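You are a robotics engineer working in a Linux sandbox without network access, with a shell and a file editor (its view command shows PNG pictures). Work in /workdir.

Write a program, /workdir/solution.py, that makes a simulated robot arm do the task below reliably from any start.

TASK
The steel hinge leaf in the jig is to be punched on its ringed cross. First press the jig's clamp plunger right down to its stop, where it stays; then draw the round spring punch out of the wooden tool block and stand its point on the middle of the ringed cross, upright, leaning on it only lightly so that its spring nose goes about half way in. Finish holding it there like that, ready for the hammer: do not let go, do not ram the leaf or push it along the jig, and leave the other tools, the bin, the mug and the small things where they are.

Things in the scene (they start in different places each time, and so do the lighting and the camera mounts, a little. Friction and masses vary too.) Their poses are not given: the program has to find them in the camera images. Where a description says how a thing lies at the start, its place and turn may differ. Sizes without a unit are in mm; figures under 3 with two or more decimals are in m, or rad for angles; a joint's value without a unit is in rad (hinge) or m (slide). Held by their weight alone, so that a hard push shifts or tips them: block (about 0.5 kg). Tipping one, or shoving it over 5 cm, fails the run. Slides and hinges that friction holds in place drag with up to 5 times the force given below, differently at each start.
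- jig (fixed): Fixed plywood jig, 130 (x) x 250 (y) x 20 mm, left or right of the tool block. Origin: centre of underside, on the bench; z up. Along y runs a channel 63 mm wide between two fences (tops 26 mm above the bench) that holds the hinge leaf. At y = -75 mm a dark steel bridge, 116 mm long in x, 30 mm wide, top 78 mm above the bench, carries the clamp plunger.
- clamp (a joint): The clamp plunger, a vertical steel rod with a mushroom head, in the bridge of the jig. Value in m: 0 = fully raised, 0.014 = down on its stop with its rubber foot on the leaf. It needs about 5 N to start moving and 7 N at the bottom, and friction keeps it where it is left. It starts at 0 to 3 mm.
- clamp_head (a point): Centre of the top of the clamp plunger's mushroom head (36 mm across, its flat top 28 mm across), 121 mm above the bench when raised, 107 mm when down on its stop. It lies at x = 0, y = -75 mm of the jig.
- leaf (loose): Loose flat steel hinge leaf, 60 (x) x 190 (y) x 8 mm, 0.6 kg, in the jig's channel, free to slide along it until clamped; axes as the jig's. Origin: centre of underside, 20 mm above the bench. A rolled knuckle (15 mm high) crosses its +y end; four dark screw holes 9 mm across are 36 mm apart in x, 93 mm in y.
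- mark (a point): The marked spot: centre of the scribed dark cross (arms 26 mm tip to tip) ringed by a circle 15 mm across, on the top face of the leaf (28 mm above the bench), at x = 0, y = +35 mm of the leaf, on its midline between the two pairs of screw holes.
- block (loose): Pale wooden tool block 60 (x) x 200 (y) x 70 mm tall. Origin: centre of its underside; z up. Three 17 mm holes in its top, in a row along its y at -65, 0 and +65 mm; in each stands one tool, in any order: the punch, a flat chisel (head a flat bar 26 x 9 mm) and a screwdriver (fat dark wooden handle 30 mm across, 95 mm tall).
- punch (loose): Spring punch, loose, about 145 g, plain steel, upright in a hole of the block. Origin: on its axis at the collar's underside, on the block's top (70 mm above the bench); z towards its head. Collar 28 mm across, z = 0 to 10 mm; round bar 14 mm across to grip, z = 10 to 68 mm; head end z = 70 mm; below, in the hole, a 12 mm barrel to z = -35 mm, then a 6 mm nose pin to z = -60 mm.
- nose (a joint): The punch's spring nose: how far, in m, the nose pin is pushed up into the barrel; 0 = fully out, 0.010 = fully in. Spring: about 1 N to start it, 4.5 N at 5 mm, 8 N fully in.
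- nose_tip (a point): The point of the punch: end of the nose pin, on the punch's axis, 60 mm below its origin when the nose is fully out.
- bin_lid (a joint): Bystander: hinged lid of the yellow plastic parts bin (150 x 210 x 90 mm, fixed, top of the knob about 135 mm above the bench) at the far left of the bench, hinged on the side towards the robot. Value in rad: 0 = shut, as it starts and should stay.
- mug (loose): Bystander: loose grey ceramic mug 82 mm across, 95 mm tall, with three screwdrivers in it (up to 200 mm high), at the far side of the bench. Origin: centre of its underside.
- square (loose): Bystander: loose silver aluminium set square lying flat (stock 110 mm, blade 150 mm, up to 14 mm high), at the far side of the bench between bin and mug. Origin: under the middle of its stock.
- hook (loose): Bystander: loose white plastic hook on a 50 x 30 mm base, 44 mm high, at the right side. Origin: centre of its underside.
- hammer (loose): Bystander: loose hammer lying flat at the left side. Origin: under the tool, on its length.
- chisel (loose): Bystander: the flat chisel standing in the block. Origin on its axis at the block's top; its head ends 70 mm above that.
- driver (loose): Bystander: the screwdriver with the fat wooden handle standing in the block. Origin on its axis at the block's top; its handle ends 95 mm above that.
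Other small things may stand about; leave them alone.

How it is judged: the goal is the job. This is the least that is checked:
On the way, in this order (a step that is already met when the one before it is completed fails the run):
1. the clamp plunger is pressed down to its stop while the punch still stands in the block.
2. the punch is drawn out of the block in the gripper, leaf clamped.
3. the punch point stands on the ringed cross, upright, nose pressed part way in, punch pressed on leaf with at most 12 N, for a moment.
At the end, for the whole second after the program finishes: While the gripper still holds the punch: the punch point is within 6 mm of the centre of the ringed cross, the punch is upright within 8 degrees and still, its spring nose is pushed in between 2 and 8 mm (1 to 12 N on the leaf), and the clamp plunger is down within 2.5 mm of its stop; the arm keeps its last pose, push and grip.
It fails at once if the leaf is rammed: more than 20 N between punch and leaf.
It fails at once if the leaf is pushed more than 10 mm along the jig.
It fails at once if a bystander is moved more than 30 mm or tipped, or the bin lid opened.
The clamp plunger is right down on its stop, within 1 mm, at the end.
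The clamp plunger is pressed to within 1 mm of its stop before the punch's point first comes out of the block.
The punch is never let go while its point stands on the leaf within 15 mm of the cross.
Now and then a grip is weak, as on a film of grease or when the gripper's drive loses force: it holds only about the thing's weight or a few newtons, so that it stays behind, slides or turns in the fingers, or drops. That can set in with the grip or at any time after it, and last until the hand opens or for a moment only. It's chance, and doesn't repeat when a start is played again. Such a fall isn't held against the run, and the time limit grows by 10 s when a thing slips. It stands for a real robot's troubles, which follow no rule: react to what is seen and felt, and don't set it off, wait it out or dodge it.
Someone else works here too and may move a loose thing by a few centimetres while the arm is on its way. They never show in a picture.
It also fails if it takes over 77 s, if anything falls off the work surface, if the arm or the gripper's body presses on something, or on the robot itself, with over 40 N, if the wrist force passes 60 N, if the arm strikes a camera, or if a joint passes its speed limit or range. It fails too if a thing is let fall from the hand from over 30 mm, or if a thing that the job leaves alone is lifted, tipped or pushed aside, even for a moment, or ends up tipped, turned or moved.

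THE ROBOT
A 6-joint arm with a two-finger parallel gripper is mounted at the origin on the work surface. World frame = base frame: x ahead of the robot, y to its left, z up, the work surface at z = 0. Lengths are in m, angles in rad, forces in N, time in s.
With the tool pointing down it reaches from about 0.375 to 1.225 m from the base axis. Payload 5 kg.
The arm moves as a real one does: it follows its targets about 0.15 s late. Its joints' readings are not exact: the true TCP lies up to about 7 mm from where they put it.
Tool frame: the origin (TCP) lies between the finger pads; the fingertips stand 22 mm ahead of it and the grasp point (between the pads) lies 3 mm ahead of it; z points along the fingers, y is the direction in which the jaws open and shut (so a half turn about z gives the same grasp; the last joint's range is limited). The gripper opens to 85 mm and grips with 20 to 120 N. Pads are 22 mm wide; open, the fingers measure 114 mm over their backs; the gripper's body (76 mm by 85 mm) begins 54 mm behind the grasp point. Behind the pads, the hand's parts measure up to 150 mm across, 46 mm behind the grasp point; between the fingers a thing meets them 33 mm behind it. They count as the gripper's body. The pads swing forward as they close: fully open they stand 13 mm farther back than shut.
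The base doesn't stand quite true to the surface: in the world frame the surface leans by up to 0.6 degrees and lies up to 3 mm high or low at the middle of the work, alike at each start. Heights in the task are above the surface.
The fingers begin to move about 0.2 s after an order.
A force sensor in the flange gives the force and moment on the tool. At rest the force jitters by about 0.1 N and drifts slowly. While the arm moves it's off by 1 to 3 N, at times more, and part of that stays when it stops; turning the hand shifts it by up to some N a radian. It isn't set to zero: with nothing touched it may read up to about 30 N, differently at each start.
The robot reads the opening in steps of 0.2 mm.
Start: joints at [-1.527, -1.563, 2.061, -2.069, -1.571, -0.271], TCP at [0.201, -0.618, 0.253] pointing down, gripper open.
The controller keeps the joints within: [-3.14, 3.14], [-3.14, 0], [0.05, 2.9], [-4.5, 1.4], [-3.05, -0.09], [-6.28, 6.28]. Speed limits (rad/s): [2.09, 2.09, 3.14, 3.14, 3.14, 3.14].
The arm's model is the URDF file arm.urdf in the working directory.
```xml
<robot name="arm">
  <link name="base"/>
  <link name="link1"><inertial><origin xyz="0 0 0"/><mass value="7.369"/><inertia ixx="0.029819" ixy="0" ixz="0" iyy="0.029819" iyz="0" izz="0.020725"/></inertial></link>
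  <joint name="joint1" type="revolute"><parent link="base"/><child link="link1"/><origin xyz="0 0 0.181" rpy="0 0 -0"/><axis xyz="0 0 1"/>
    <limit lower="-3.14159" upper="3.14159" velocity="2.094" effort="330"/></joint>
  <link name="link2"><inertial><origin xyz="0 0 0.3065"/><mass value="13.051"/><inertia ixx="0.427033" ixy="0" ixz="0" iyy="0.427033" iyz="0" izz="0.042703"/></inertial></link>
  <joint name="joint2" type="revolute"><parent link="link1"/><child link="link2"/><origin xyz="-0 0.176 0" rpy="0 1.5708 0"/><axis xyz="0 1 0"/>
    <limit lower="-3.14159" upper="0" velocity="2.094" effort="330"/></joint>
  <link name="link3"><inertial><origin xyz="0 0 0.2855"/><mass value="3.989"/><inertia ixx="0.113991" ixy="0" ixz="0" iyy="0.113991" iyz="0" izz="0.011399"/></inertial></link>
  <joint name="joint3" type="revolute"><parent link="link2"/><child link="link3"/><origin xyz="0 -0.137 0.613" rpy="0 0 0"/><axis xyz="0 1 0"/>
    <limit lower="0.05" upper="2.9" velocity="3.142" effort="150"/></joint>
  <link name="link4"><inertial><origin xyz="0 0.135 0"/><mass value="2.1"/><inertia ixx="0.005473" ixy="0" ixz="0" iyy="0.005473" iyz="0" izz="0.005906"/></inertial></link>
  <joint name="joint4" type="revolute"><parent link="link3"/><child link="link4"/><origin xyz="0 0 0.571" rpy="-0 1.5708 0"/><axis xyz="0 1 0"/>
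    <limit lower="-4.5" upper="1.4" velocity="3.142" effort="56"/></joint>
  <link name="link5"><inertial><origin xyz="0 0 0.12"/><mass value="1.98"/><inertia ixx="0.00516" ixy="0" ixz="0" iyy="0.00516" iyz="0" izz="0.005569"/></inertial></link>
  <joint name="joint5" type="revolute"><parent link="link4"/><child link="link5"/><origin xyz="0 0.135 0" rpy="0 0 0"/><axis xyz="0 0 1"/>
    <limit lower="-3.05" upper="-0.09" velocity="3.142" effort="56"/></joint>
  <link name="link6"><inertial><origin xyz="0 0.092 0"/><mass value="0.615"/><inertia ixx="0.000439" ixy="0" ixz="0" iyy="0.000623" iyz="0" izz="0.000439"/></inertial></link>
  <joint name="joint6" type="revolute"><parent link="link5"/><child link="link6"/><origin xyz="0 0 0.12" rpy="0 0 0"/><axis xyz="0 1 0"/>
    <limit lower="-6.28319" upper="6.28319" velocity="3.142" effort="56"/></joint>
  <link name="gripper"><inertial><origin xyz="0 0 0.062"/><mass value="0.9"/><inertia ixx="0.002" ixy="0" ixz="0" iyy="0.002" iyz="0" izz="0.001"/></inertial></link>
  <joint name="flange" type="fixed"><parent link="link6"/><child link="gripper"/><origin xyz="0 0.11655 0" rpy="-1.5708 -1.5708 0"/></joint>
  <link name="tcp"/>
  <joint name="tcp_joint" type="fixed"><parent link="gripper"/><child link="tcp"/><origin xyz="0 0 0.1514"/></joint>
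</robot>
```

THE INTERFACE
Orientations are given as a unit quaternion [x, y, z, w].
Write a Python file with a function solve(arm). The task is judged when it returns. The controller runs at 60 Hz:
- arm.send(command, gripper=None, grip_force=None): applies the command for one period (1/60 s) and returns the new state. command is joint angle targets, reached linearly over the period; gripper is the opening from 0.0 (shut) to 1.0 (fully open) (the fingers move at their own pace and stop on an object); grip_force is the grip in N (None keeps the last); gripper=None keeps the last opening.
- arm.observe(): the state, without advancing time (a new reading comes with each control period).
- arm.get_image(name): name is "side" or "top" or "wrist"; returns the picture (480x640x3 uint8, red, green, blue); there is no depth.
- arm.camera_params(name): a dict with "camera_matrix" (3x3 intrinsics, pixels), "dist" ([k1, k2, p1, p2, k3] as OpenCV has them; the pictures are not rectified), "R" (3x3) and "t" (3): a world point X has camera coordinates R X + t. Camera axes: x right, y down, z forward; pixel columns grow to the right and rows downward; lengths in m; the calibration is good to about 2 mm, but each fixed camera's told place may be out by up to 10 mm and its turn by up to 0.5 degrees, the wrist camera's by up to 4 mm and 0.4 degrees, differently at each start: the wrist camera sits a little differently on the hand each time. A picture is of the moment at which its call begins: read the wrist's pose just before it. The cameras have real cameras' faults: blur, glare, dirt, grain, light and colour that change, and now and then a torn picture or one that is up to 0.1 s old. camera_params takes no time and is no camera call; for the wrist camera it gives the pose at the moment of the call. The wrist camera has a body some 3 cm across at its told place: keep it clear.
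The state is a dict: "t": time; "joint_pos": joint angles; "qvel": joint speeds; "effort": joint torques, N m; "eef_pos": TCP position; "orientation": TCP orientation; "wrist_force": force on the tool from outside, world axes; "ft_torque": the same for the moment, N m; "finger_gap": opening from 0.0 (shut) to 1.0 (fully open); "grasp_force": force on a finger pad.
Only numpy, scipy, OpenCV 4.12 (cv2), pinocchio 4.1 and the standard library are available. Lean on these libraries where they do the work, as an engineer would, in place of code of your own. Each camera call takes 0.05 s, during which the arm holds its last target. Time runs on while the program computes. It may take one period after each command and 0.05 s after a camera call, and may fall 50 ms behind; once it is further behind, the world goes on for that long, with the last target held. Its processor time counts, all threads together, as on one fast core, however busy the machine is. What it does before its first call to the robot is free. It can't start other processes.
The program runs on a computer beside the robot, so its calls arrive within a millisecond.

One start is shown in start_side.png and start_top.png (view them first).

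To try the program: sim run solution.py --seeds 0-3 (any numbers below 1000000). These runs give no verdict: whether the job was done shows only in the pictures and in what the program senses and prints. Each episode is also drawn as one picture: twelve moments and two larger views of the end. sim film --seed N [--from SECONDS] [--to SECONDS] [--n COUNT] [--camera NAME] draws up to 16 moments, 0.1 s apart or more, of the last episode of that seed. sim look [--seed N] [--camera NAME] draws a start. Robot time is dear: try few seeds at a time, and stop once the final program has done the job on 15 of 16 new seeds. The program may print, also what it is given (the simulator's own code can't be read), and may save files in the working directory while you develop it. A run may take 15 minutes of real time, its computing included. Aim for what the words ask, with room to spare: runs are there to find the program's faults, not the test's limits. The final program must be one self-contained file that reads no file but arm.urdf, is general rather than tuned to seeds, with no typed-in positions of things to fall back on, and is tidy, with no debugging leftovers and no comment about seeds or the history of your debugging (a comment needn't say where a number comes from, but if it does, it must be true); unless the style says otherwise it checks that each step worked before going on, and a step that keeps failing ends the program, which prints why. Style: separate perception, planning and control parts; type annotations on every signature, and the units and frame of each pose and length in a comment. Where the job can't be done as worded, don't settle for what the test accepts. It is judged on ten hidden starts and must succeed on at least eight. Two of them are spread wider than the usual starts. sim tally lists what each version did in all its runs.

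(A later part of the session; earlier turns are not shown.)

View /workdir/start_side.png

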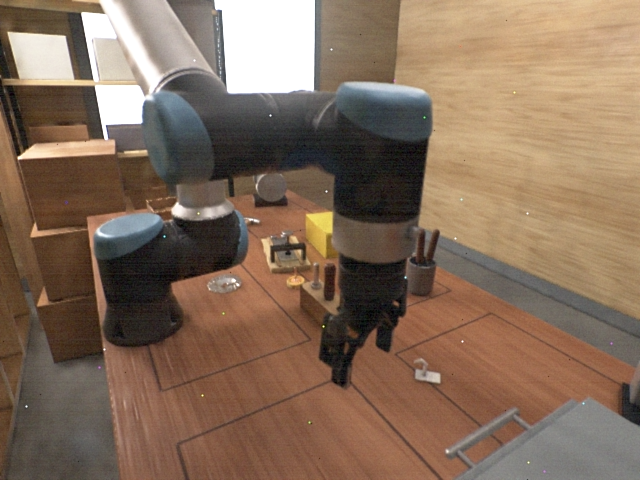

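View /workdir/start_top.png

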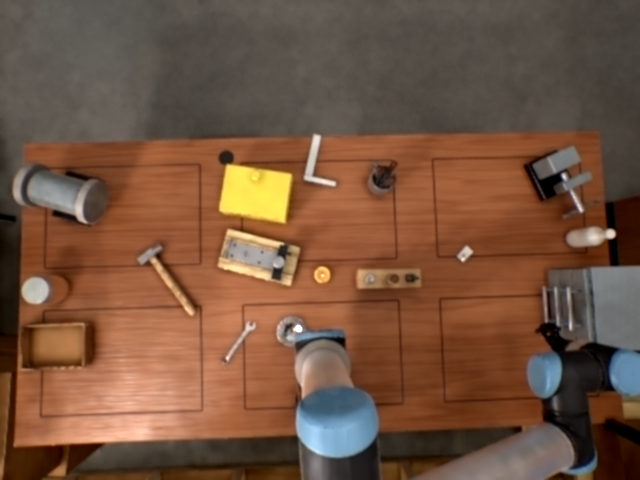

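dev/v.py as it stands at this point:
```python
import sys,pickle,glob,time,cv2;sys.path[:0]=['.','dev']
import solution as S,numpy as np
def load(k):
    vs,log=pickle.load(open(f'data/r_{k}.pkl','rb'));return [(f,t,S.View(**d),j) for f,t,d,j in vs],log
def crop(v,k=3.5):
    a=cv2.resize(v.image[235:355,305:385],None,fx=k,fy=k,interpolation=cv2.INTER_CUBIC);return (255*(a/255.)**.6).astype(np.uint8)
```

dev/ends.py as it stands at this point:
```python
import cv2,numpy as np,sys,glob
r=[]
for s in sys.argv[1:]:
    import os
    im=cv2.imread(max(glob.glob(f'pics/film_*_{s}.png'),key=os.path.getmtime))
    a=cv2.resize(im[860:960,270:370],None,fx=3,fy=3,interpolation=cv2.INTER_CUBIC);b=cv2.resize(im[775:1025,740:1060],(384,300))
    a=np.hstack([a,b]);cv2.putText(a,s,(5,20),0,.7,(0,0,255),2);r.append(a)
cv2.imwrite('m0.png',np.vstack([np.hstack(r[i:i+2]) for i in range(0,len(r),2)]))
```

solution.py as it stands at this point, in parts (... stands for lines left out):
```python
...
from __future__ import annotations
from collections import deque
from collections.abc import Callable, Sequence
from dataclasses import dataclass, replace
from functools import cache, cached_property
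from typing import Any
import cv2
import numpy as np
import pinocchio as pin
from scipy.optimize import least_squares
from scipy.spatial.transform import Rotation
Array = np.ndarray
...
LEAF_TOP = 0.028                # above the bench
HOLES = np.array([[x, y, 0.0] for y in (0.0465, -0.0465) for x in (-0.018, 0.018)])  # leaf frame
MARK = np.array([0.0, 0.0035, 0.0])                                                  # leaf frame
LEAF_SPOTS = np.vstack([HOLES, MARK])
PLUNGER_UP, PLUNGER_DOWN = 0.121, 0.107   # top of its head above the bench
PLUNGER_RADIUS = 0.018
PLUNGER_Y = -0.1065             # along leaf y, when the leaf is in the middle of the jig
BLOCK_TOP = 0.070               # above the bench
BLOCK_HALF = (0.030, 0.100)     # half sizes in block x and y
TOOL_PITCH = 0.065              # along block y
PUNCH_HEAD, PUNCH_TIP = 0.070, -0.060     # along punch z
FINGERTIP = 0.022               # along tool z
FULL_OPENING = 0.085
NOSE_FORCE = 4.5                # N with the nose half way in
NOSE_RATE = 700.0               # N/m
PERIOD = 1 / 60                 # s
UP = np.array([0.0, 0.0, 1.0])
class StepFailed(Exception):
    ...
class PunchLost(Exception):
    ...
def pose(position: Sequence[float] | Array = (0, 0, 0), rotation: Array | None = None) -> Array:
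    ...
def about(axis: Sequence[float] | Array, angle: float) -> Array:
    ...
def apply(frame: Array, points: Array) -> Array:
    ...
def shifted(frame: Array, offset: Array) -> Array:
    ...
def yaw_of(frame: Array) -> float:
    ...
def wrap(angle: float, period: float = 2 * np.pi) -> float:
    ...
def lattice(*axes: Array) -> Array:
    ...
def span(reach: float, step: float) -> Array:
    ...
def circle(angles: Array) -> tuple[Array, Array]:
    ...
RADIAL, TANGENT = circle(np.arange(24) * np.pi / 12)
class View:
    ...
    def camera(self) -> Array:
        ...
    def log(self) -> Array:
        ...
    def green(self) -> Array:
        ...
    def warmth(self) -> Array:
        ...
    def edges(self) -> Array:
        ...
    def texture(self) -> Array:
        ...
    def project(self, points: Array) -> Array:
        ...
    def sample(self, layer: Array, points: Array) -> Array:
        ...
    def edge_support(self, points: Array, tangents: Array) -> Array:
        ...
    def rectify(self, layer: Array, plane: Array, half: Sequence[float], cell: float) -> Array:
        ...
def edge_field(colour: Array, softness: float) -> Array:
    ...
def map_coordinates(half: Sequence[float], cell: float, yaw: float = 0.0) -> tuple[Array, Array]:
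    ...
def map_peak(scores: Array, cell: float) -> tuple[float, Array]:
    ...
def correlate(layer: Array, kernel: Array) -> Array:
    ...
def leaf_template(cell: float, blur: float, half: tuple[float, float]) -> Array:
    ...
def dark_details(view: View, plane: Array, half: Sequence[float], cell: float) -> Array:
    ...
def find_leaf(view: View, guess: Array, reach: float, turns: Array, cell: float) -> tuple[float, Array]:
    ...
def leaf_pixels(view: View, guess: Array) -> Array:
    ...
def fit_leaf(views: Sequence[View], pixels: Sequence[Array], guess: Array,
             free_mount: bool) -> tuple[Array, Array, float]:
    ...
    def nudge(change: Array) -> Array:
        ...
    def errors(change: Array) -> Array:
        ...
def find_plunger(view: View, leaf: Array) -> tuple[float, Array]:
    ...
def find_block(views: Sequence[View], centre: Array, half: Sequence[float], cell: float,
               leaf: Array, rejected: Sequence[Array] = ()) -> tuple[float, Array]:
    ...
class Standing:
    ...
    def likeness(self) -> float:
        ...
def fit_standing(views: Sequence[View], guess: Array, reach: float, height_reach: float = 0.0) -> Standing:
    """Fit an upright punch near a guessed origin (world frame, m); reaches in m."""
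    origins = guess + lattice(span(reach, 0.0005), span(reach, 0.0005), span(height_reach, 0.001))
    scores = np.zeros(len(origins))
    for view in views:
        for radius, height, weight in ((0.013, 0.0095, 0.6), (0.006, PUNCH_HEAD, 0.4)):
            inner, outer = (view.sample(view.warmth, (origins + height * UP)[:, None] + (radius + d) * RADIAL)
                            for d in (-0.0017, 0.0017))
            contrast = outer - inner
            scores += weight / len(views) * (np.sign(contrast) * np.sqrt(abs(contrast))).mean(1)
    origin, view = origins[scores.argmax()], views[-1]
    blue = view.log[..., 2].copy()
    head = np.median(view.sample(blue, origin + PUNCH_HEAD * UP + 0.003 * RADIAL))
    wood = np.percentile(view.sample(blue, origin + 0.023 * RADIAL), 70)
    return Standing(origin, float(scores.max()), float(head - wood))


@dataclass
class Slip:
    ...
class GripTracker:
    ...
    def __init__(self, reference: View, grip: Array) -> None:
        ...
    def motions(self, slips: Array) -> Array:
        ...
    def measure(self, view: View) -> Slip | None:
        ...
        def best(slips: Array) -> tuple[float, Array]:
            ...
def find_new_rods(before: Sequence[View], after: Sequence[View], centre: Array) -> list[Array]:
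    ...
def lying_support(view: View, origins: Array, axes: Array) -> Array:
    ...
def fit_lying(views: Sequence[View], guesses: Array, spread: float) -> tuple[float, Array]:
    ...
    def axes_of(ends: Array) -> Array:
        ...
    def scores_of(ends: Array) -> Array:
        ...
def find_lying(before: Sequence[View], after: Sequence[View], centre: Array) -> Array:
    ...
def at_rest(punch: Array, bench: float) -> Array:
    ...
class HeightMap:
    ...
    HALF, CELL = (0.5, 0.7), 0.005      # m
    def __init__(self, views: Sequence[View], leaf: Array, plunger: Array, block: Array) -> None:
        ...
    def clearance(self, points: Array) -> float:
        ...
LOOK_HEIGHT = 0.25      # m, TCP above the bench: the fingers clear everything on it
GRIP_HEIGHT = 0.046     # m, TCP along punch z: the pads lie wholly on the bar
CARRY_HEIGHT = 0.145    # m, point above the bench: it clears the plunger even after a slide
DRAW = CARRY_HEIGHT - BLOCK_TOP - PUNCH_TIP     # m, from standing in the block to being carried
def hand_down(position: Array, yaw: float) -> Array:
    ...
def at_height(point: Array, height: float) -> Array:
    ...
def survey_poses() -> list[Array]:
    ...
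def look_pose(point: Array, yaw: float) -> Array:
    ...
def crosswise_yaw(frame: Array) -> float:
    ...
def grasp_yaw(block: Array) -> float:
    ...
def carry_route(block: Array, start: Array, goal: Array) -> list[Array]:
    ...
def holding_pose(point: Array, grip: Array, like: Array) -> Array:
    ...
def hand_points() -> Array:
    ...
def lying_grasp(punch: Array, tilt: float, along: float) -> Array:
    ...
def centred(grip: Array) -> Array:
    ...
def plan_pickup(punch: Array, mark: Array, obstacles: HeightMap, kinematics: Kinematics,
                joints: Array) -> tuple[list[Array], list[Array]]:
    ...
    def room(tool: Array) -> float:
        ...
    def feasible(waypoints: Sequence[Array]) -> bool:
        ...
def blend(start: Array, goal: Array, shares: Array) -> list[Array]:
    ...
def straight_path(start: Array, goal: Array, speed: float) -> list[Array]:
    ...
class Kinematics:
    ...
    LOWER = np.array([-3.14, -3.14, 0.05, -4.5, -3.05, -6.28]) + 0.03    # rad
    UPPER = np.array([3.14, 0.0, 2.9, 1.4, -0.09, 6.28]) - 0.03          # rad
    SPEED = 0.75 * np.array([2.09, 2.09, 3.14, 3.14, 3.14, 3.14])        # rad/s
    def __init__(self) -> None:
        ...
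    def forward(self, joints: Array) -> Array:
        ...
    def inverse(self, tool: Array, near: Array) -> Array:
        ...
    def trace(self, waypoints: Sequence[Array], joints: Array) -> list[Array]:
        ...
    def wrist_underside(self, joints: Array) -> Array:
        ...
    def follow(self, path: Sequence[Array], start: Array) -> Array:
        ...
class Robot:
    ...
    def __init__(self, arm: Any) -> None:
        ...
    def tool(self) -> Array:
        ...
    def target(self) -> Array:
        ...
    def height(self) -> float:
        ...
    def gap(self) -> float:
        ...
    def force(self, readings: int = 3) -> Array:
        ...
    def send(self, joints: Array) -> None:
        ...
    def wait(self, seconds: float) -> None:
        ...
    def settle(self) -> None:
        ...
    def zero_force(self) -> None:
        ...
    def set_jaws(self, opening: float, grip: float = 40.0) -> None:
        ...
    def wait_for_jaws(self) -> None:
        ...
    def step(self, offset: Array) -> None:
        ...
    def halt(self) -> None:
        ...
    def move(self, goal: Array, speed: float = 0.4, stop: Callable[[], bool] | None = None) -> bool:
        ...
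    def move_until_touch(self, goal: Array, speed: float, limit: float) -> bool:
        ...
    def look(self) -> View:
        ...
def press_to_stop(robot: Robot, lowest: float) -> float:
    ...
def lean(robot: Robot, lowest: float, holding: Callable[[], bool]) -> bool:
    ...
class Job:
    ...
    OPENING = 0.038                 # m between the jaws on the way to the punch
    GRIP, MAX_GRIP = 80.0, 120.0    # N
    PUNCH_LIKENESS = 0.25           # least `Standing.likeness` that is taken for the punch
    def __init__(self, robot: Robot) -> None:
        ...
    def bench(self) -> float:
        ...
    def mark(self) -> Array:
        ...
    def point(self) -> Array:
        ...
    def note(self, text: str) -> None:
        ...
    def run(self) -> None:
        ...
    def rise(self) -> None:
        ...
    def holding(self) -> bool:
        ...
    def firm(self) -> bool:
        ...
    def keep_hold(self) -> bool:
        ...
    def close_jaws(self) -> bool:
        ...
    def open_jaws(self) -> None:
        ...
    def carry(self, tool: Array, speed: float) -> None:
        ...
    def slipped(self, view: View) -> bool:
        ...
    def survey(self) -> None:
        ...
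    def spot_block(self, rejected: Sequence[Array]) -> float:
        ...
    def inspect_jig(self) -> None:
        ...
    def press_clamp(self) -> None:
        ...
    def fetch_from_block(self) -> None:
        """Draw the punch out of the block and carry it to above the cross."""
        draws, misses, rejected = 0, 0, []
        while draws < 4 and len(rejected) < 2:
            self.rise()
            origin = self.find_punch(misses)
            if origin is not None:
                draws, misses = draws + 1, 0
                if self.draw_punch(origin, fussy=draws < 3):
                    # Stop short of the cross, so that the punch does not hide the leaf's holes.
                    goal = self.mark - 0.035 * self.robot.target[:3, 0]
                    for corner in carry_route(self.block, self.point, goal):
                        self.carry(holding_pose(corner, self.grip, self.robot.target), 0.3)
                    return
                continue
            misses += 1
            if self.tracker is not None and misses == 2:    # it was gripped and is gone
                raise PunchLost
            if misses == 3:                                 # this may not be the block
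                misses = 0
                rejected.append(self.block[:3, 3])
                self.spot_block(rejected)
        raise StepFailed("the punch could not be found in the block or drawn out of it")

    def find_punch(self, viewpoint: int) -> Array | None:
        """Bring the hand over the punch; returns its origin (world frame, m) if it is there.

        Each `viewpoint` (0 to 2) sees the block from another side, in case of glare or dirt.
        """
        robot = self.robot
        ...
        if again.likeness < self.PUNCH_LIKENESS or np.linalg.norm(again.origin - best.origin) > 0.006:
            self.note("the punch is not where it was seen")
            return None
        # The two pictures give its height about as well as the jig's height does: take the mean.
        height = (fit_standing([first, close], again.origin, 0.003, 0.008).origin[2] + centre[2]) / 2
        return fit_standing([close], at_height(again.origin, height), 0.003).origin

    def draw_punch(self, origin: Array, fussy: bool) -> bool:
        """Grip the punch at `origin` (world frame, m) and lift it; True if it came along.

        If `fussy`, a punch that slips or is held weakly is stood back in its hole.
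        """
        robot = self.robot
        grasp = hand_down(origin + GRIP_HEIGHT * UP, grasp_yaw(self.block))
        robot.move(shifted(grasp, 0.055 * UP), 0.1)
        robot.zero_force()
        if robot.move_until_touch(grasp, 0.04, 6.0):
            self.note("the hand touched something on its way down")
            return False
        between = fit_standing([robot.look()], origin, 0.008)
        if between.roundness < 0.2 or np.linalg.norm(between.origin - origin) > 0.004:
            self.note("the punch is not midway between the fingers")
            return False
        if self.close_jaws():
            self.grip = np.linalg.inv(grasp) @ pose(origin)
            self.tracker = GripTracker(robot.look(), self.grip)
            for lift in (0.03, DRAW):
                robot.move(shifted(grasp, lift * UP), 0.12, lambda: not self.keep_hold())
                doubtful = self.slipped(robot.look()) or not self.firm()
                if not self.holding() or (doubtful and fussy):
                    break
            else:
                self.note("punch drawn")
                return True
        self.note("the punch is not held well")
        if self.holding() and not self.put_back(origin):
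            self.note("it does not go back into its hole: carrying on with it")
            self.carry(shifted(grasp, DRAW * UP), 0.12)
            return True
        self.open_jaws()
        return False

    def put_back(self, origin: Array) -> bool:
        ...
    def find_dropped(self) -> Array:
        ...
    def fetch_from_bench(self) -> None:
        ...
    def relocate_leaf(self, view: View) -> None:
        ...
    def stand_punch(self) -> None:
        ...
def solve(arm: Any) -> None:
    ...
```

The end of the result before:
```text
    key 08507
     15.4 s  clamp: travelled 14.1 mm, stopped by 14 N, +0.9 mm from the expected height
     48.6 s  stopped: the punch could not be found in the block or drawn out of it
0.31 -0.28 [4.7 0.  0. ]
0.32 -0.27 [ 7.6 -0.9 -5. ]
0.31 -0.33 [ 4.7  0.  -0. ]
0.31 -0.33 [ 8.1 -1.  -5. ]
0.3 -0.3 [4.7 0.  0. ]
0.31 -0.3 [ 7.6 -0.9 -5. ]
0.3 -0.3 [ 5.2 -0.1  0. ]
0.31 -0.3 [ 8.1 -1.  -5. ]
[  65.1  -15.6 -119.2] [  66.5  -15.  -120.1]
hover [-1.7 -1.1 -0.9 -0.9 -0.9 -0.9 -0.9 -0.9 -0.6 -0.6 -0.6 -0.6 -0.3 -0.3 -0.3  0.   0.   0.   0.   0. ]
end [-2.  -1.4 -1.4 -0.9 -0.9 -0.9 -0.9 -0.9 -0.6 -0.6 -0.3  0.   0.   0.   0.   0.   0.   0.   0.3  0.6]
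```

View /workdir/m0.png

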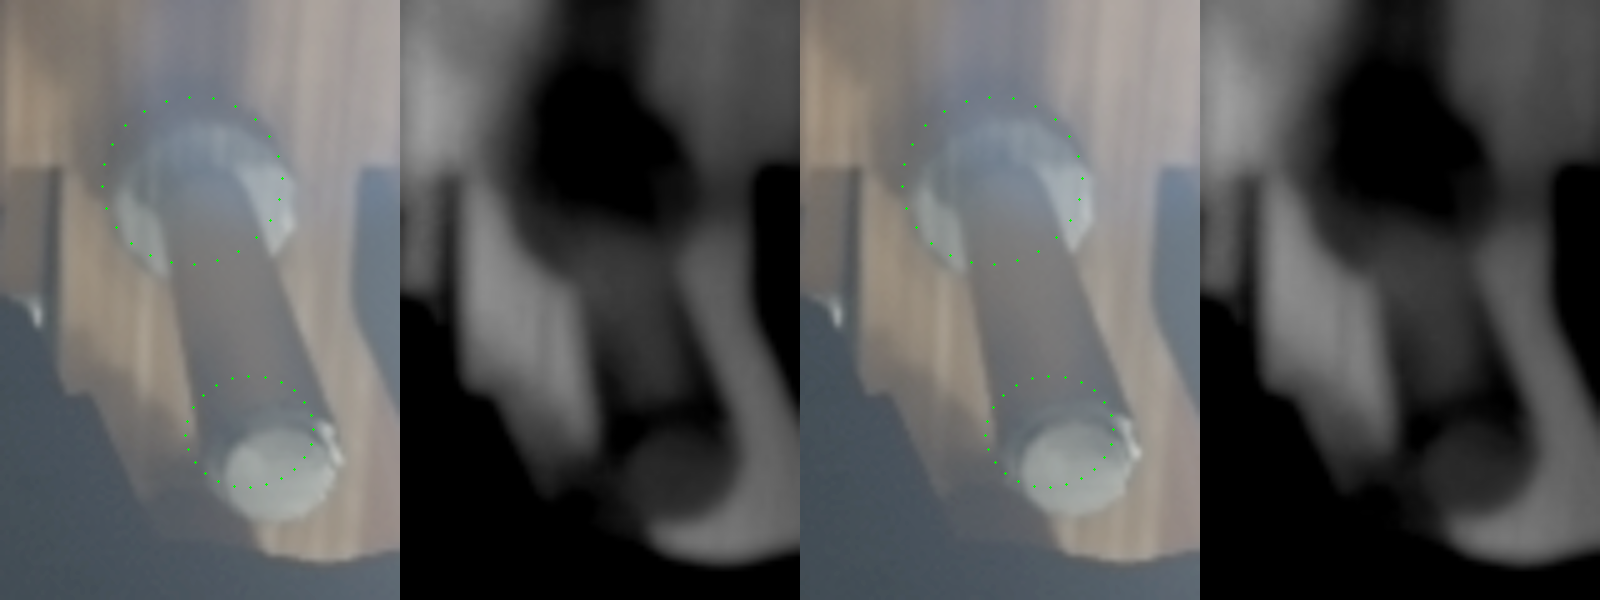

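```bash
cd /workdir; cat > dev/t12.py <<'E'
import sys;sys.path.insert(0,'dev')
from v import *
from solution import *
np.set_printoptions(precision=1,suppress=True,linewidth=200)
def fit(views,guess,reach,hr,W):
    O=guess+lattice(span(reach,.0005),span(reach,.0005),span(hr,.001));O=O.astype(np.float32);sc=np.zeros(len(O))
    for v in views:
        for (r,h),ww,we in zip(((.013,.0095),(.006,.07)),W[:2],W[2:4]):
            C=(O+h*UP)[:,None]
            i,o=(v.sample(v.warmth,C+(r+d)*RADIAL) for d in(-.0017,.0017));c=o-i
            sc+=ww*(np.sign(c)*np.sqrt(abs(c))).mean(1)
            if we: sc+=we*v.edge_support(C+(r-W[4])*RADIAL,TANGENT).mean(1)
    return O[sc.argmax()].astype(float)
cases=[]
for f in sorted(glob.glob('data/r_*')):
    k=f[7:12];vs,log=load(k);n=[x[0] for x in vs]
    if 'draw_punch' not in n: continue
    i=n.index('draw_punch')
    if min(log,key=lambda s:abs(s['t']-vs[i][1]))['finger_gap']<.3: continue
    cases.append((k,vs[i-2][2],vs[i-1][2],vs[i][2],vs[i][3]['leaf'][2,3]+.042))
print(len(cases))
for W in((.6,.4,0,0,0),(.6,.4,.3,.3,0),(.6,.4,.5,.5,0),(.6,.4,.3,.6,.0003),(.6,.4,0,.6,.0003),(.3,.3,.5,.8,.0003),(.6,.4,.6,.6,.0005)):
    R=[]
    for k,a,b,c,z in cases:
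        g=at_height(c.tool[:3,3],z);p=fit([b],g,.007,0,W);zt=fit([a,b],p,.003,.008,W)[2];o=fit([b],at_height(p,(zt+z)/2),.003,0,W);q=fit([c],o,.008,0,W)
        R.append([*(c.tool[:3,:3].T@(q-o))[:2]*1e3,(zt-z)*1e3])
        if k=='08507': s=(c.tool[:3,:3].T@(o-c.tool[:3,3]+[0,0,.046])*1e3,R[-1])
    R=np.array(R);print(W,'mean',R.mean(0),'std',R.std(0),'max',abs(R).max(0),'| 3007',s[0],np.array(s[1]))
E
python dev/t12.py
```

```text
24
(0.6, 0.4, 0, 0, 0) mean [0.5 0.1 0.6] std [1.  0.5 4.1] max [4.7 1.1 8. ] | 3007 [0. 0. 0.] [4.7 0.  0. ]
(0.6, 0.4, 0.3, 0.3, 0) mean [ 0.8 -0.2 -0.3] std [0.7 0.6 3.7] max [2.1 1.3 8. ] | 3007 [-3.5  2.2 -1.5] [ 1.  -0.3  3. ]
(0.6, 0.4, 0.5, 0.5, 0) mean [ 0.8 -0.1 -0.5] std [0.7 0.7 3.5] max [1.9 1.7 7. ] | 3007 [-3.5  2.2 -1.5] [ 1.  -0.3  3. ]
(0.6, 0.4, 0.3, 0.6, 0.0003) mean [ 0.4  0.1 -0.4] std [0.7 0.7 3.1] max [1.6 1.9 7. ] | 3007 [-4.   2.3 -0.5] [0. 0. 1.]
(0.6, 0.4, 0, 0.6, 0.0003) mean [ 0.3 -0.1 -1.5] std [0.5 0.6 2.6] max [1.4 1.6 7. ] | 3007 [-4.4  2.5  0. ] [0.9 1.3 0. ]
(0.3, 0.3, 0.5, 0.8, 0.0003) mean [ 0.5 -0.1 -0.5] std [0.6 0.8 3.1] max [1.6 2.3 7. ] | 3007 [-4.   2.3 -0.5] [0. 0. 1.]
(0.6, 0.4, 0.6, 0.6, 0.0005) mean [0.3 0.  0.1] std [1.  0.7 3.6] max [3.5 2.3 8. ] | 3007 [-4.   2.3 -0.5] [0. 0. 1.]
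```

```bash
cd /workdir; python - <<'E'
s=open('/workdir/solution.py').read()
def rep(a,b):
    global s
    assert a in s,a
    s=s.replace(a,b,1)
i=s.index('    """Fit an upright punch near');j=s.index('    blue = view.log[..., 2]')
s=s[:i]+'''    """Fit an upright punch near a guessed origin (world frame, m); reaches in m.

    Warmth alone is misled by haze and edges alone by shadows, so both place it.
    """
    origins = guess + lattice(span(reach, 0.0005), span(reach, 0.0005), span(height_reach, 0.001))
    steel, outline = np.zeros((2, len(origins)))
    # The collar's top and the head's end: radius and height (m), weights of warmth and of edges.
    discs = ((0.013, 0.0095, 0.6, 0.2), (0.006, PUNCH_HEAD, 0.4, 0.6))
    for view in views:
        for radius, height, warmth_weight, edge_weight in discs:
            centres = (origins + height * UP)[:, None]
            inner, outer = (view.sample(view.warmth, centres + (radius + d) * RADIAL) for d in (-0.0017, 0.0017))
            contrast = outer - inner
            steel += warmth_weight * (np.sign(contrast) * np.sqrt(abs(contrast))).mean(1)
            outline += edge_weight * view.edge_support(centres + (radius - 0.0003) * RADIAL, TANGENT).mean(1)
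    origin, view = origins[np.argmax(steel + outline)], views[-1]
'''+s[j:]
rep("Standing(origin, float(scores.max()), float(head - wood))","Standing(origin, float(steel.max()) / len(views), float(head - wood))")
rep("        if between.roundness < 0.2 or np.linalg.norm(between.origin - origin) > 0.004:","        if between.roundness < 0.15 or (fussy and np.linalg.norm(between.origin - origin) > 0.004):")
rep("        If `fussy`, a punch that slips or is held weakly is stood back in its hole.","        If `fussy`, a punch that stands a little off is not gripped, and one that slips or is\n        held weakly is stood back in its hole.")
open('/workdir/solution.py','w').write(s)
E
python -c "
import sys;sys.path.insert(0,'dev')
from v import *
from solution import *
R=[]
for f in sorted(glob.glob('data/r_*')):
    k=f[7:12];vs,log=load(k);n=[x[0] for x in vs];i=n.index('find_punch');a,b=vs[i][2],vs[i+1][2];j=vs[i+1][3]
    T=sorted([fit_standing([a],apply(j['block'],np.array([0,y,0])),.006) for y in(-.065,0,.065)],key=lambda t:-t.likeness);g=fit_standing([b],T[0].origin,.008)
    R.append((T[0].likeness,T[1].likeness,T[0].likeness-T[1].likeness,g.likeness,1e3*np.linalg.norm(g.origin-T[0].origin)))
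R=np.array(R);print(len(R),R.min(0).round(2),np.sort(R,0)[-4:].round(2))
"; sim run solution.py --seeds 3007 | grep -vE "printed|survey|jig:|drawn|cross: "; sim run solution.py --seeds 4000-4007 | grep -vE "printed|survey|jig:|drawn|cross: " | cut -c1-170; python dev/ends.py $(seq 4000 4007) 3007 3007
```

View /workdir/m0.png

```text
45 [ 0.34 -0.13  0.25  0.34  0.  ] [[0.55 0.23 0.56 0.59 3.5 ]
 [0.56 0.23 0.57 0.59 3.64]
 [0.58 0.24 0.62 0.6  5.22]
 [0.58 0.25 0.69 0.63 6.52]]
seed 3007: ran (38.76 s, 1.27 s of it while the program computed)
  peaks (forces smoothed over 0.04 s; joint_speed as a share of its limit): {'wrist_N': 18.89, 'joint_speed': 0.58}
     15.3 s  clamp: travelled 14.1 mm, stopped by 15 N, +0.9 mm from the expected height
     17.7 s  block match 0.95, tools' likeness to the punch 0.20, 0.46, 0.05
     37.5 s  leaning with 4.7 N, +6.4 mm past the expected touch
     37.5 s  done: the punch stands on the cross
1 run
seed 4000: ran (38.4 s, 1.28 s of it while the program computed)
  peaks (forces smoothed over 0.04 s; joint_speed as a share of its limit): {'wrist_N': 19.68, 'joint_speed': 0.58}
     14.6 s  clamp: travelled 11.2 mm, stopped by 16 N, +1.3 mm from the expected height
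     16.9 s  block match 1.15, tools' likeness to the punch 0.52, 0.03, -0.18
     37.1 s  leaning with 4.4 N, +7.2 mm past the expected touch
     37.1 s  done: the punch stands on the cross
seed 4001: ran (39.15 s, 1.23 s of it while the program computed)
  peaks (forces smoothed over 0.04 s; joint_speed as a share of its limit): {'wrist_N': 18.86, 'joint_speed': 0.58}
     15.0 s  clamp: travelled 13.4 mm, stopped by 15 N, +0.6 mm from the expected height
     17.5 s  block match 1.18, tools' likeness to the punch 0.57, 0.17, -0.17
     37.9 s  leaning with 4.4 N, +6.3 mm past the expected touch
     37.9 s  done: the punch stands on the cross
seed 4002: ran (38.26 s, 1.41 s of it while the program computed)
  peaks (forces smoothed over 0.04 s; joint_speed as a share of its limit): {'wrist_N': 17.57, 'joint_speed': 0.58}
     15.3 s  clamp: travelled 13.5 mm, stopped by 14 N, +0.4 mm from the expected height
     17.7 s  block match 1.12, tools' likeness to the punch -0.07, 0.07, 0.50
     37.0 s  leaning with 4.4 N, +5.1 mm past the expected touch
     37.0 s  done: the punch stands on the cross
seed 4003: ran (39.06 s, 1.41 s of it while the program computed)
  peaks (forces smoothed over 0.04 s; joint_speed as a share of its limit): {'wrist_N': 18.68, 'joint_speed': 0.58}
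     15.0 s  clamp: travelled 11.8 mm, stopped by 15 N, +1.8 mm from the expected height
     17.9 s  block match 1.13, tools' likeness to the punch -0.25, -0.04, 0.44
     37.8 s  leaning with 4.7 N, +5.2 mm past the expected touch
     37.8 s  done: the punch stands on the cross
seed 4004: ran (38.61 s, 1.54 s of it while the program computed)
  peaks (forces smoothed over 0.04 s; joint_speed as a share of its limit): {'wrist_N': 19.09, 'joint_speed': 0.58}
     14.8 s  clamp: travelled 11.3 mm, stopped by 15 N, +1.8 mm from the expected height
     17.6 s  block match 1.05, tools' likeness to the punch -0.04, 0.12, 0.52
     37.3 s  leaning with 4.5 N, +5.1 mm past the expected touch
     37.3 s  done: the punch stands on the cross
seed 4005: ran (38.67 s, 1.42 s of it while the program computed)
  peaks (forces smoothed over 0.04 s; joint_speed as a share of its limit): {'wrist_N': 18.45, 'joint_speed': 0.71}
     15.3 s  clamp: travelled 13.7 mm, stopped by 15 N, +2.3 mm from the expected height
     18.1 s  block match 1.12, tools' likeness to the punch 0.53, -0.21, -0.08
     37.4 s  leaning with 4.4 N, +5.5 mm past the expected touch
     37.4 s  done: the punch stands on the cross
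seed 4006: ran (38.33 s, 1.23 s of it while the program computed)
  peaks (forces smoothed over 0.04 s; joint_speed as a share of its limit): {'wrist_N': 17.99, 'joint_speed': 0.58}
     14.4 s  clamp: travelled 12.2 mm, stopped by 14 N, +3.0 mm from the expected height
     16.8 s  block match 1.09, tools' likeness to the punch -0.10, -0.08, 0.47
     23.2 s  the grip feels weak: gripping anew
     37.0 s  leaning with 4.4 N, +1.1 mm past the expected touch
     37.0 s  done: the punch stands on the cross
seed 4007: ran (37.78 s, 1.31 s of it while the program computed)
  peaks (forces smoothed over 0.04 s; joint_speed as a share of its limit): {'wrist_N': 18.51, 'joint_speed': 0.58}
     14.8 s  clamp: travelled 12.4 mm, stopped by 15 N, +1.9 mm from the expected height
     17.1 s  block match 1.03, tools' likeness to the punch -0.03, 0.15, 0.50
     36.5 s  leaning with 4.5 N, +6.5 mm past the expected touch
     36.5 s  done: the punch stands on the cross
8 run
```

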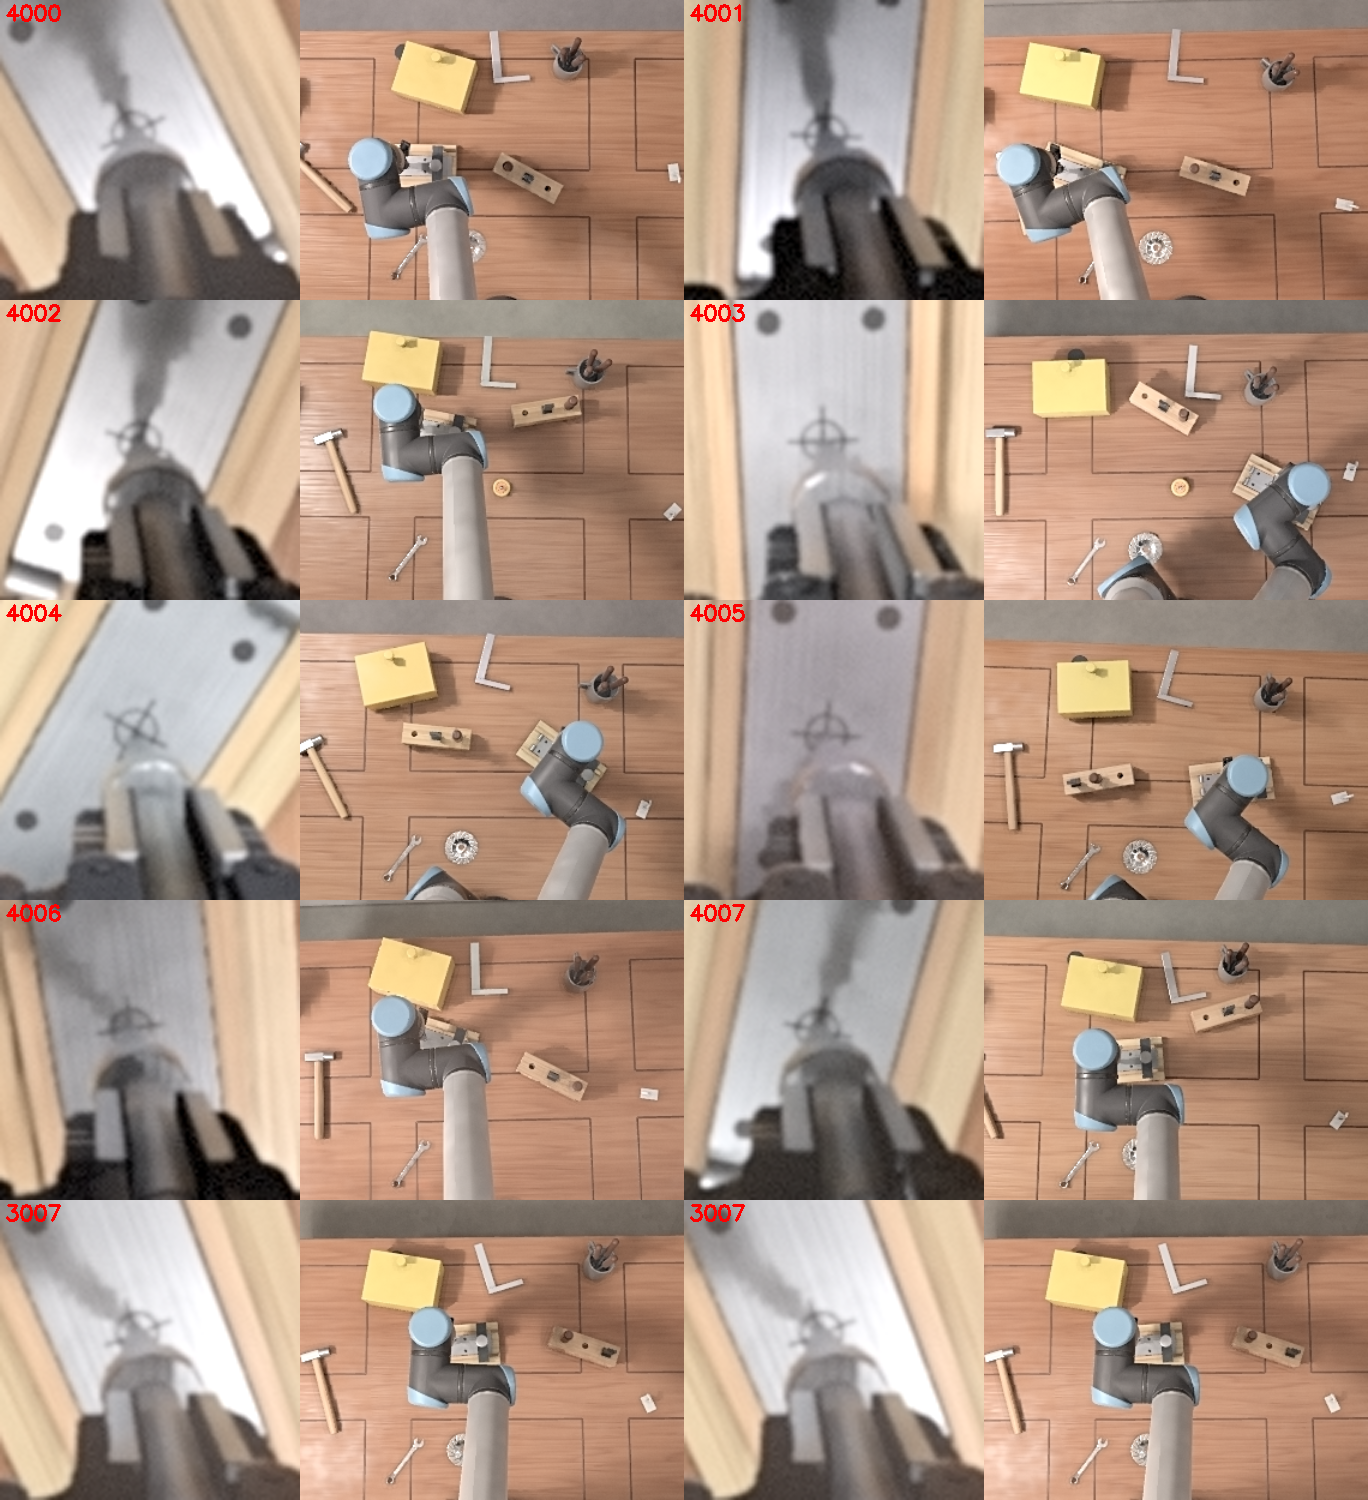

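```bash
cd /workdir; python -c "
import sys;sys.path.insert(0,'dev')
from v import *
from solution import *
r=[]
for f in sorted(glob.glob('data/r_*')):
    k=f[7:12];vs,log=load(k);n=[x[0] for x in vs];i=n.index('find_punch');a,b=vs[i][2],vs[i+1][2];j=vs[i+1][3]
    T=sorted([fit_standing([a],apply(j['block'],np.array([0,y,0])),.006) for y in(-.065,0,.065)],key=lambda t:-t.likeness);g=fit_standing([b],T[0].origin,.008)
    if np.linalg.norm(g.origin-T[0].origin)>.0034:
        print(k,(g.origin-T[0].origin)*1e3);col=[]
        for v,o in((a,T[0].origin),(b,g.origin)):
            c=(v.project(o+.03*UP)-30).astype(int);im=cv2.resize(v.image[c[1]:c[1]+60,c[0]:c[0]+60],None,fx=6,fy=6,interpolation=cv2.INTER_CUBIC)
            for rr,z in((.013,.0095),(.006,.07)):
                for q in v.project(o+z*UP+rr*RADIAL): cv2.circle(im,tuple(((q-c+.5)*6).astype(int).tolist()),1,(0,255,0),-1)
            col.append(im)
        r.append(np.vstack(col))
cv2.imwrite('m1.png',np.hstack(r)[...,::-1])
"; sim run solution.py --seeds 4008-4015 | grep -vE "printed|survey|jig:|drawn|cross: " | cut -c1-170; python dev/ends.py $(seq 4008 4015); sim tally | tail -4
```

View /workdir/m1.png

View /workdir/m0.png

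```text
41238 [-1.5  5.   0. ]
65130 [0.  3.5 0. ]
65821 [-1.   3.5  0. ]
65944 [-3.5  5.5  0. ]
seed 4008: ran (38.76 s, 1.31 s of it while the program computed)
  peaks (forces smoothed over 0.04 s; joint_speed as a share of its limit): {'wrist_N': 17.87, 'joint_speed': 0.58}
     14.9 s  clamp: travelled 13.2 mm, stopped by 14 N, +3.5 mm from the expected height
     17.3 s  block match 1.03, tools' likeness to the punch 0.54, 0.10, -0.18
     37.5 s  leaning with 4.1 N, +7.8 mm past the expected touch
     37.5 s  done: the punch stands on the cross
seed 4009: ran (39.83 s, 1.39 s of it while the program computed)
  peaks (forces smoothed over 0.04 s; joint_speed as a share of its limit): {'wrist_N': 19.98, 'joint_speed': 0.58}
     15.4 s  clamp: travelled 12.9 mm, stopped by 15 N, +1.3 mm from the expected height
     18.0 s  block match 1.12, tools' likeness to the punch 0.55, -0.00, -0.30
     38.5 s  leaning with 4.4 N, +7.8 mm past the expected touch
     38.5 s  done: the punch stands on the cross
seed 4010: ran (39.54 s, 1.48 s of it while the program computed)
  peaks (forces smoothed over 0.04 s; joint_speed as a share of its limit): {'wrist_N': 19.81, 'joint_speed': 0.58}
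     15.3 s  clamp: travelled 11.5 mm, stopped by 16 N, -0.6 mm from the expected height
     17.9 s  block match 1.01, tools' likeness to the punch -0.18, 0.54, 0.10
     38.2 s  leaning with 4.6 N, +8.1 mm past the expected touch
     38.2 s  done: the punch stands on the cross
seed 4011: ran (38.42 s, 1.53 s of it while the program computed)
  peaks (forces smoothed over 0.04 s; joint_speed as a share of its limit): {'wrist_N': 17.8, 'joint_speed': 0.71}
     15.5 s  clamp: travelled 14.0 mm, stopped by 14 N, +2.6 mm from the expected height
     18.1 s  block match 0.95, tools' likeness to the punch 0.14, 0.50, -0.11
     37.1 s  leaning with 4.5 N, +2.2 mm past the expected touch
     37.1 s  done: the punch stands on the cross
seed 4012: ran (39.03 s, 1.48 s of it while the program computed)
  peaks (forces smoothed over 0.04 s; joint_speed as a share of its limit): {'wrist_N': 17.22, 'joint_speed': 0.58}
     15.1 s  clamp: travelled 13.0 mm, stopped by 15 N, +4.0 mm from the expected height
     18.0 s  block match 1.10, tools' likeness to the punch 0.43, -0.16, 0.00
     37.7 s  leaning with 4.5 N, +5.4 mm past the expected touch
     37.7 s  done: the punch stands on the cross
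seed 4013: ran (39.04 s, 1.71 s of it while the program computed)
  peaks (forces smoothed over 0.04 s; joint_speed as a share of its limit): {'wrist_N': 19.17, 'joint_speed': 0.58}
     15.2 s  clamp: travelled 11.2 mm, stopped by 15 N, +1.2 mm from the expected height
     17.6 s  block match 1.10, tools' likeness to the punch 0.49, -0.14, 0.08
     37.7 s  leaning with 4.4 N, +6.0 mm past the expected touch
     37.7 s  done: the punch stands on the cross
seed 4014: ran (50.53 s, 1.58 s of it while the program computed)
  peaks (forces smoothed over 0.04 s; joint_speed as a share of its limit): {'wrist_N': 17.91, 'joint_speed': 0.68}
     14.6 s  clamp: travelled 11.8 mm, stopped by 15 N, +3.0 mm from the expected height
     17.3 s  block match 1.18, tools' likeness to the punch 0.56, -0.18, -0.04
     25.0 s  the punch has slid 5 mm and turned 0 deg
     25.0 s  the punch is not held well
     30.3 s  block match 1.17, tools' likeness to the punch 0.56, -0.18, 0.05
     49.2 s  leaning with 4.5 N, +4.9 mm past the expected touch
     49.2 s  done: the punch stands on the cross
seed 4015: ran (39.02 s, 1.37 s of it while the program computed)
  peaks (forces smoothed over 0.04 s; joint_speed as a share of its limit): {'wrist_N': 16.41, 'joint_speed': 0.67}
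     15.1 s  clamp: travelled 12.5 mm, stopped by 14 N, +1.9 mm from the expected height
     17.9 s  block match 1.17, tools' likeness to the punch 0.06, -0.33, 0.49
     37.7 s  leaning with 4.3 N, +4.3 mm past the expected touch
     37.7 s  done: the punch stands on the cross
8 run
version 13, dev/drop.py: 6 runs, on seeds 50-55; peak wrist force 19 N, highest fall 124 mm, largest shift of a thing to be left alone 1 mm
version 14, solution.py: 16 runs, on seeds 2000-2015; peak wrist force 21 N, highest fall 0 mm, largest shift of a thing to be left alone 0 mm
version 15, solution.py: 8 runs, on seeds 3000-3007; peak wrist force 21 N, highest fall 0 mm, largest shift of a thing to be left alone 0 mm
version 16, solution.py as it stands: 17 runs, on seeds 3007,4000-4015; peak wrist force 20 N, highest fall 0 mm, largest shift of a thing to be left alone 0 mm
```

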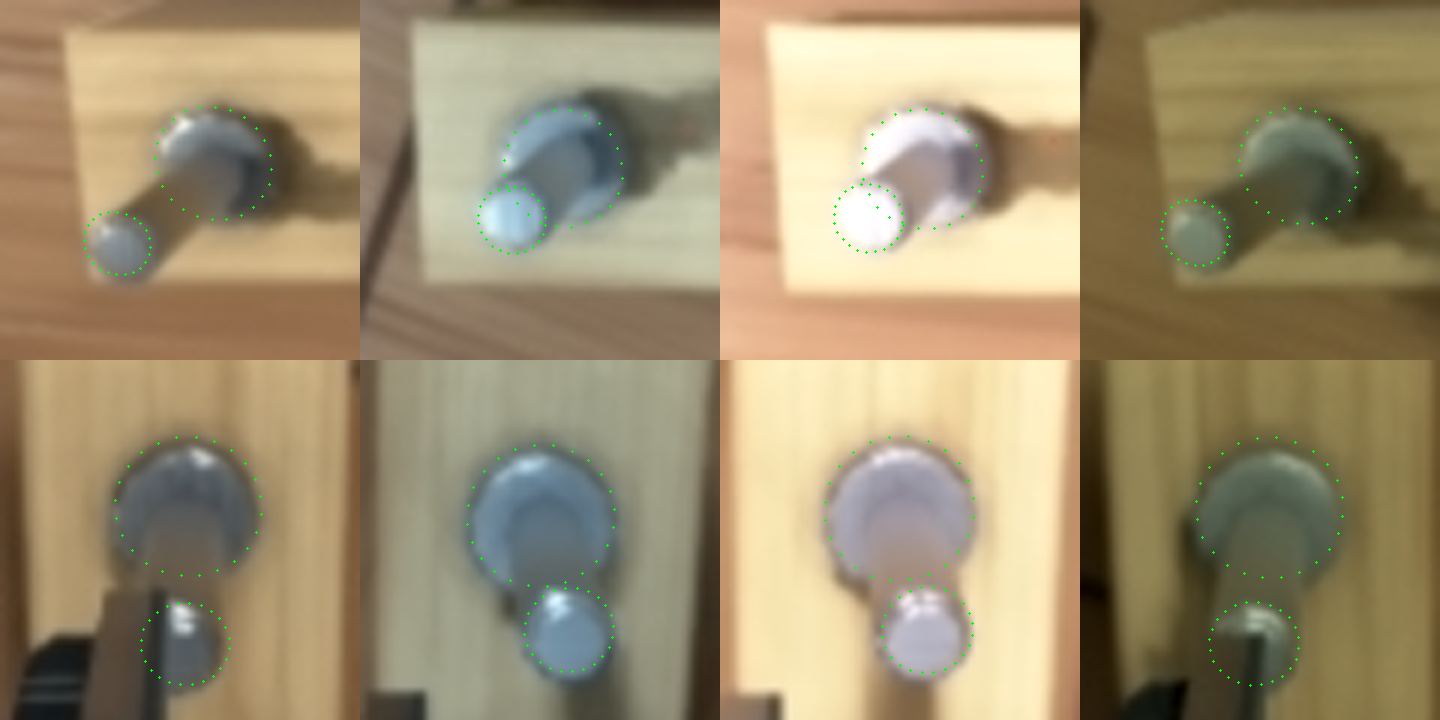

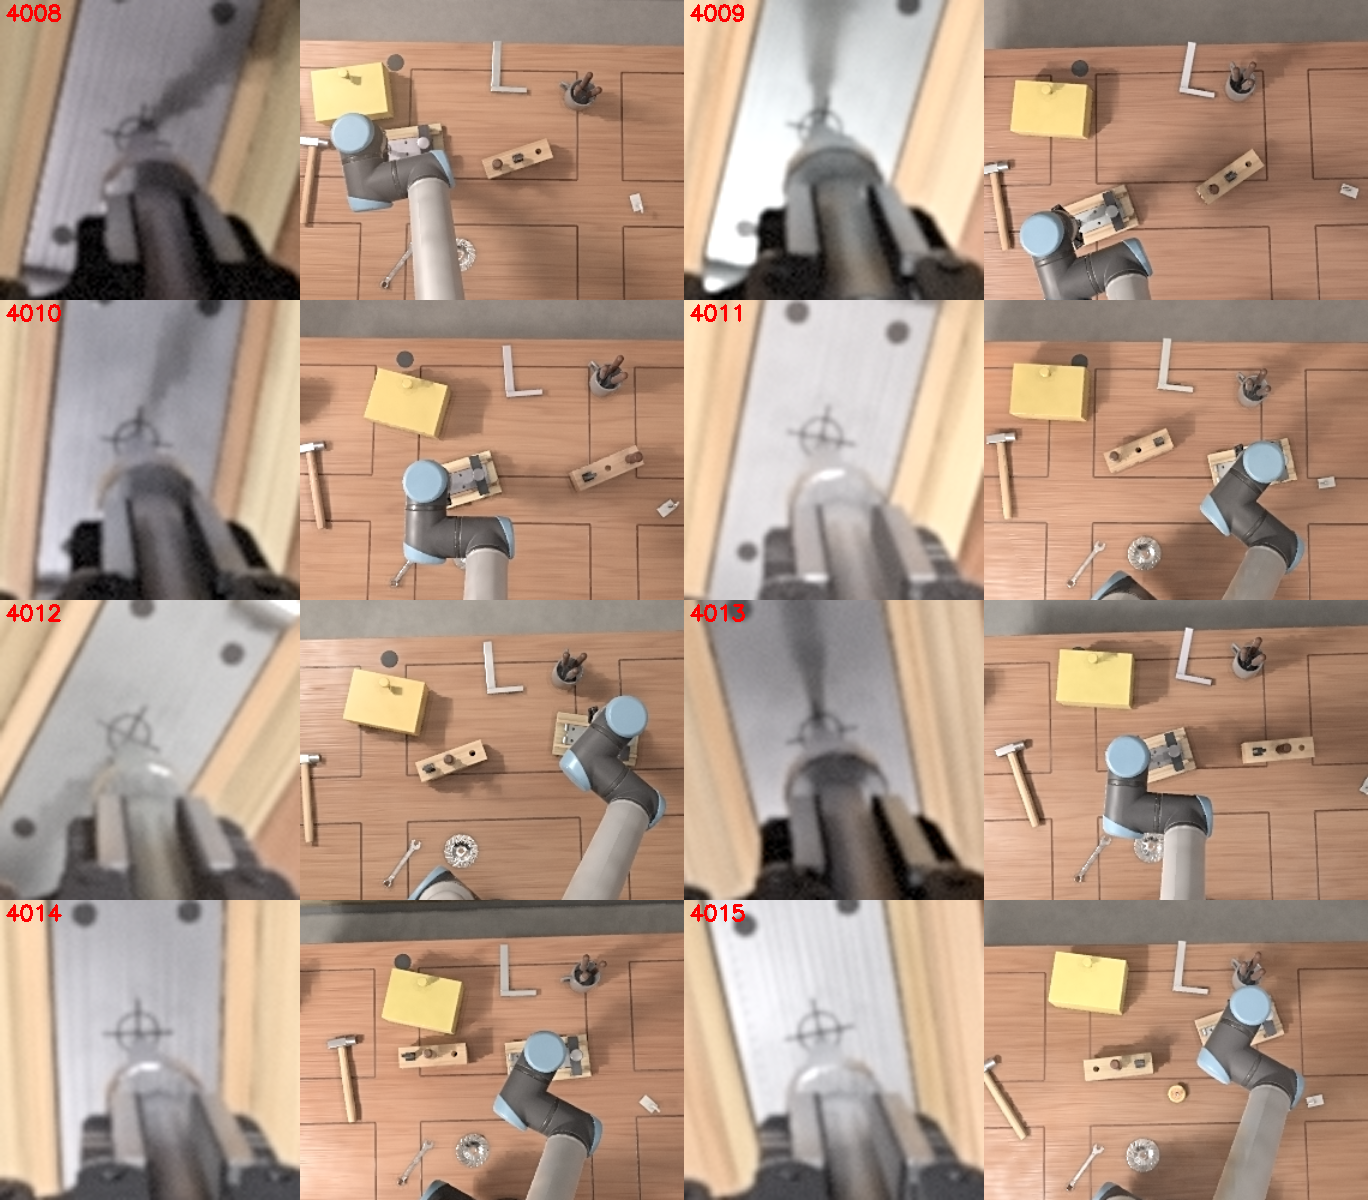

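```bash
cd /workdir; rm -rf data dev o*.txt m*.png looks.txt __pycache__; grep -nE "seed|pickle|open\(|imwrite|TODO" solution.py; grep -n "self.note" solution.py | cut -c1-130; ls; sim tally solution.py | tail -1
```

```text
989:                self.note("the punch has dropped")
1011:            self.note("the grip has gone weak: squeezing harder")
1019:                self.note("the grip feels weak: gripping anew")
1045:            self.note(f"the punch has slid {1e3 * slip.slide:.0f} mm and turned {np.degrees(slip.turn):.0f} deg")
1063:            self.note(f"survey: leaf match {leaf_score:.2f}, block match {block_score:.2f}")
1086:                self.note("jig: too little of the leaf's pattern shows")
1090:            self.note(f"jig: fit error {error:.2f} px, plunger match {score:.2f}")
1113:            self.note(f"clamp: travelled {1e3 * travel:.1f} mm, stopped by {push:.0f} N, "
1165:        self.note(f"block match {score:.2f}, tools' likeness to the punch "
1177:            self.note("the punch is not where it was seen")
1194:            self.note("the hand touched something on its way down")
1198:            self.note("the punch is not midway between the fingers")
1209:                self.note("punch drawn")
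1211:        self.note("the punch is not held well")
1213:            self.note("it does not go back into its hole: carrying on with it")
1250:        self.note(f"dropped punch: match {score:.2f}")
1285:                self.note(f"cross: {1e3 * np.linalg.norm((leaf - self.leaf)[:2, 3]):.1f} mm from where it was seen")
1288:        self.note("cross: unclear in this picture, going by the earlier ones")
1310:                    self.note(f"leaning with {robot.force(20)[2]:.1f} N, "
arm.urdf
pics
solution.py
start_side.png
start_top.png
version 16, solution.py as it stands: 17 runs, on seeds 3007,4000-4015; peak wrist force 20 N, highest fall 0 mm, largest shift of a thing to be left alone 0 mm
```

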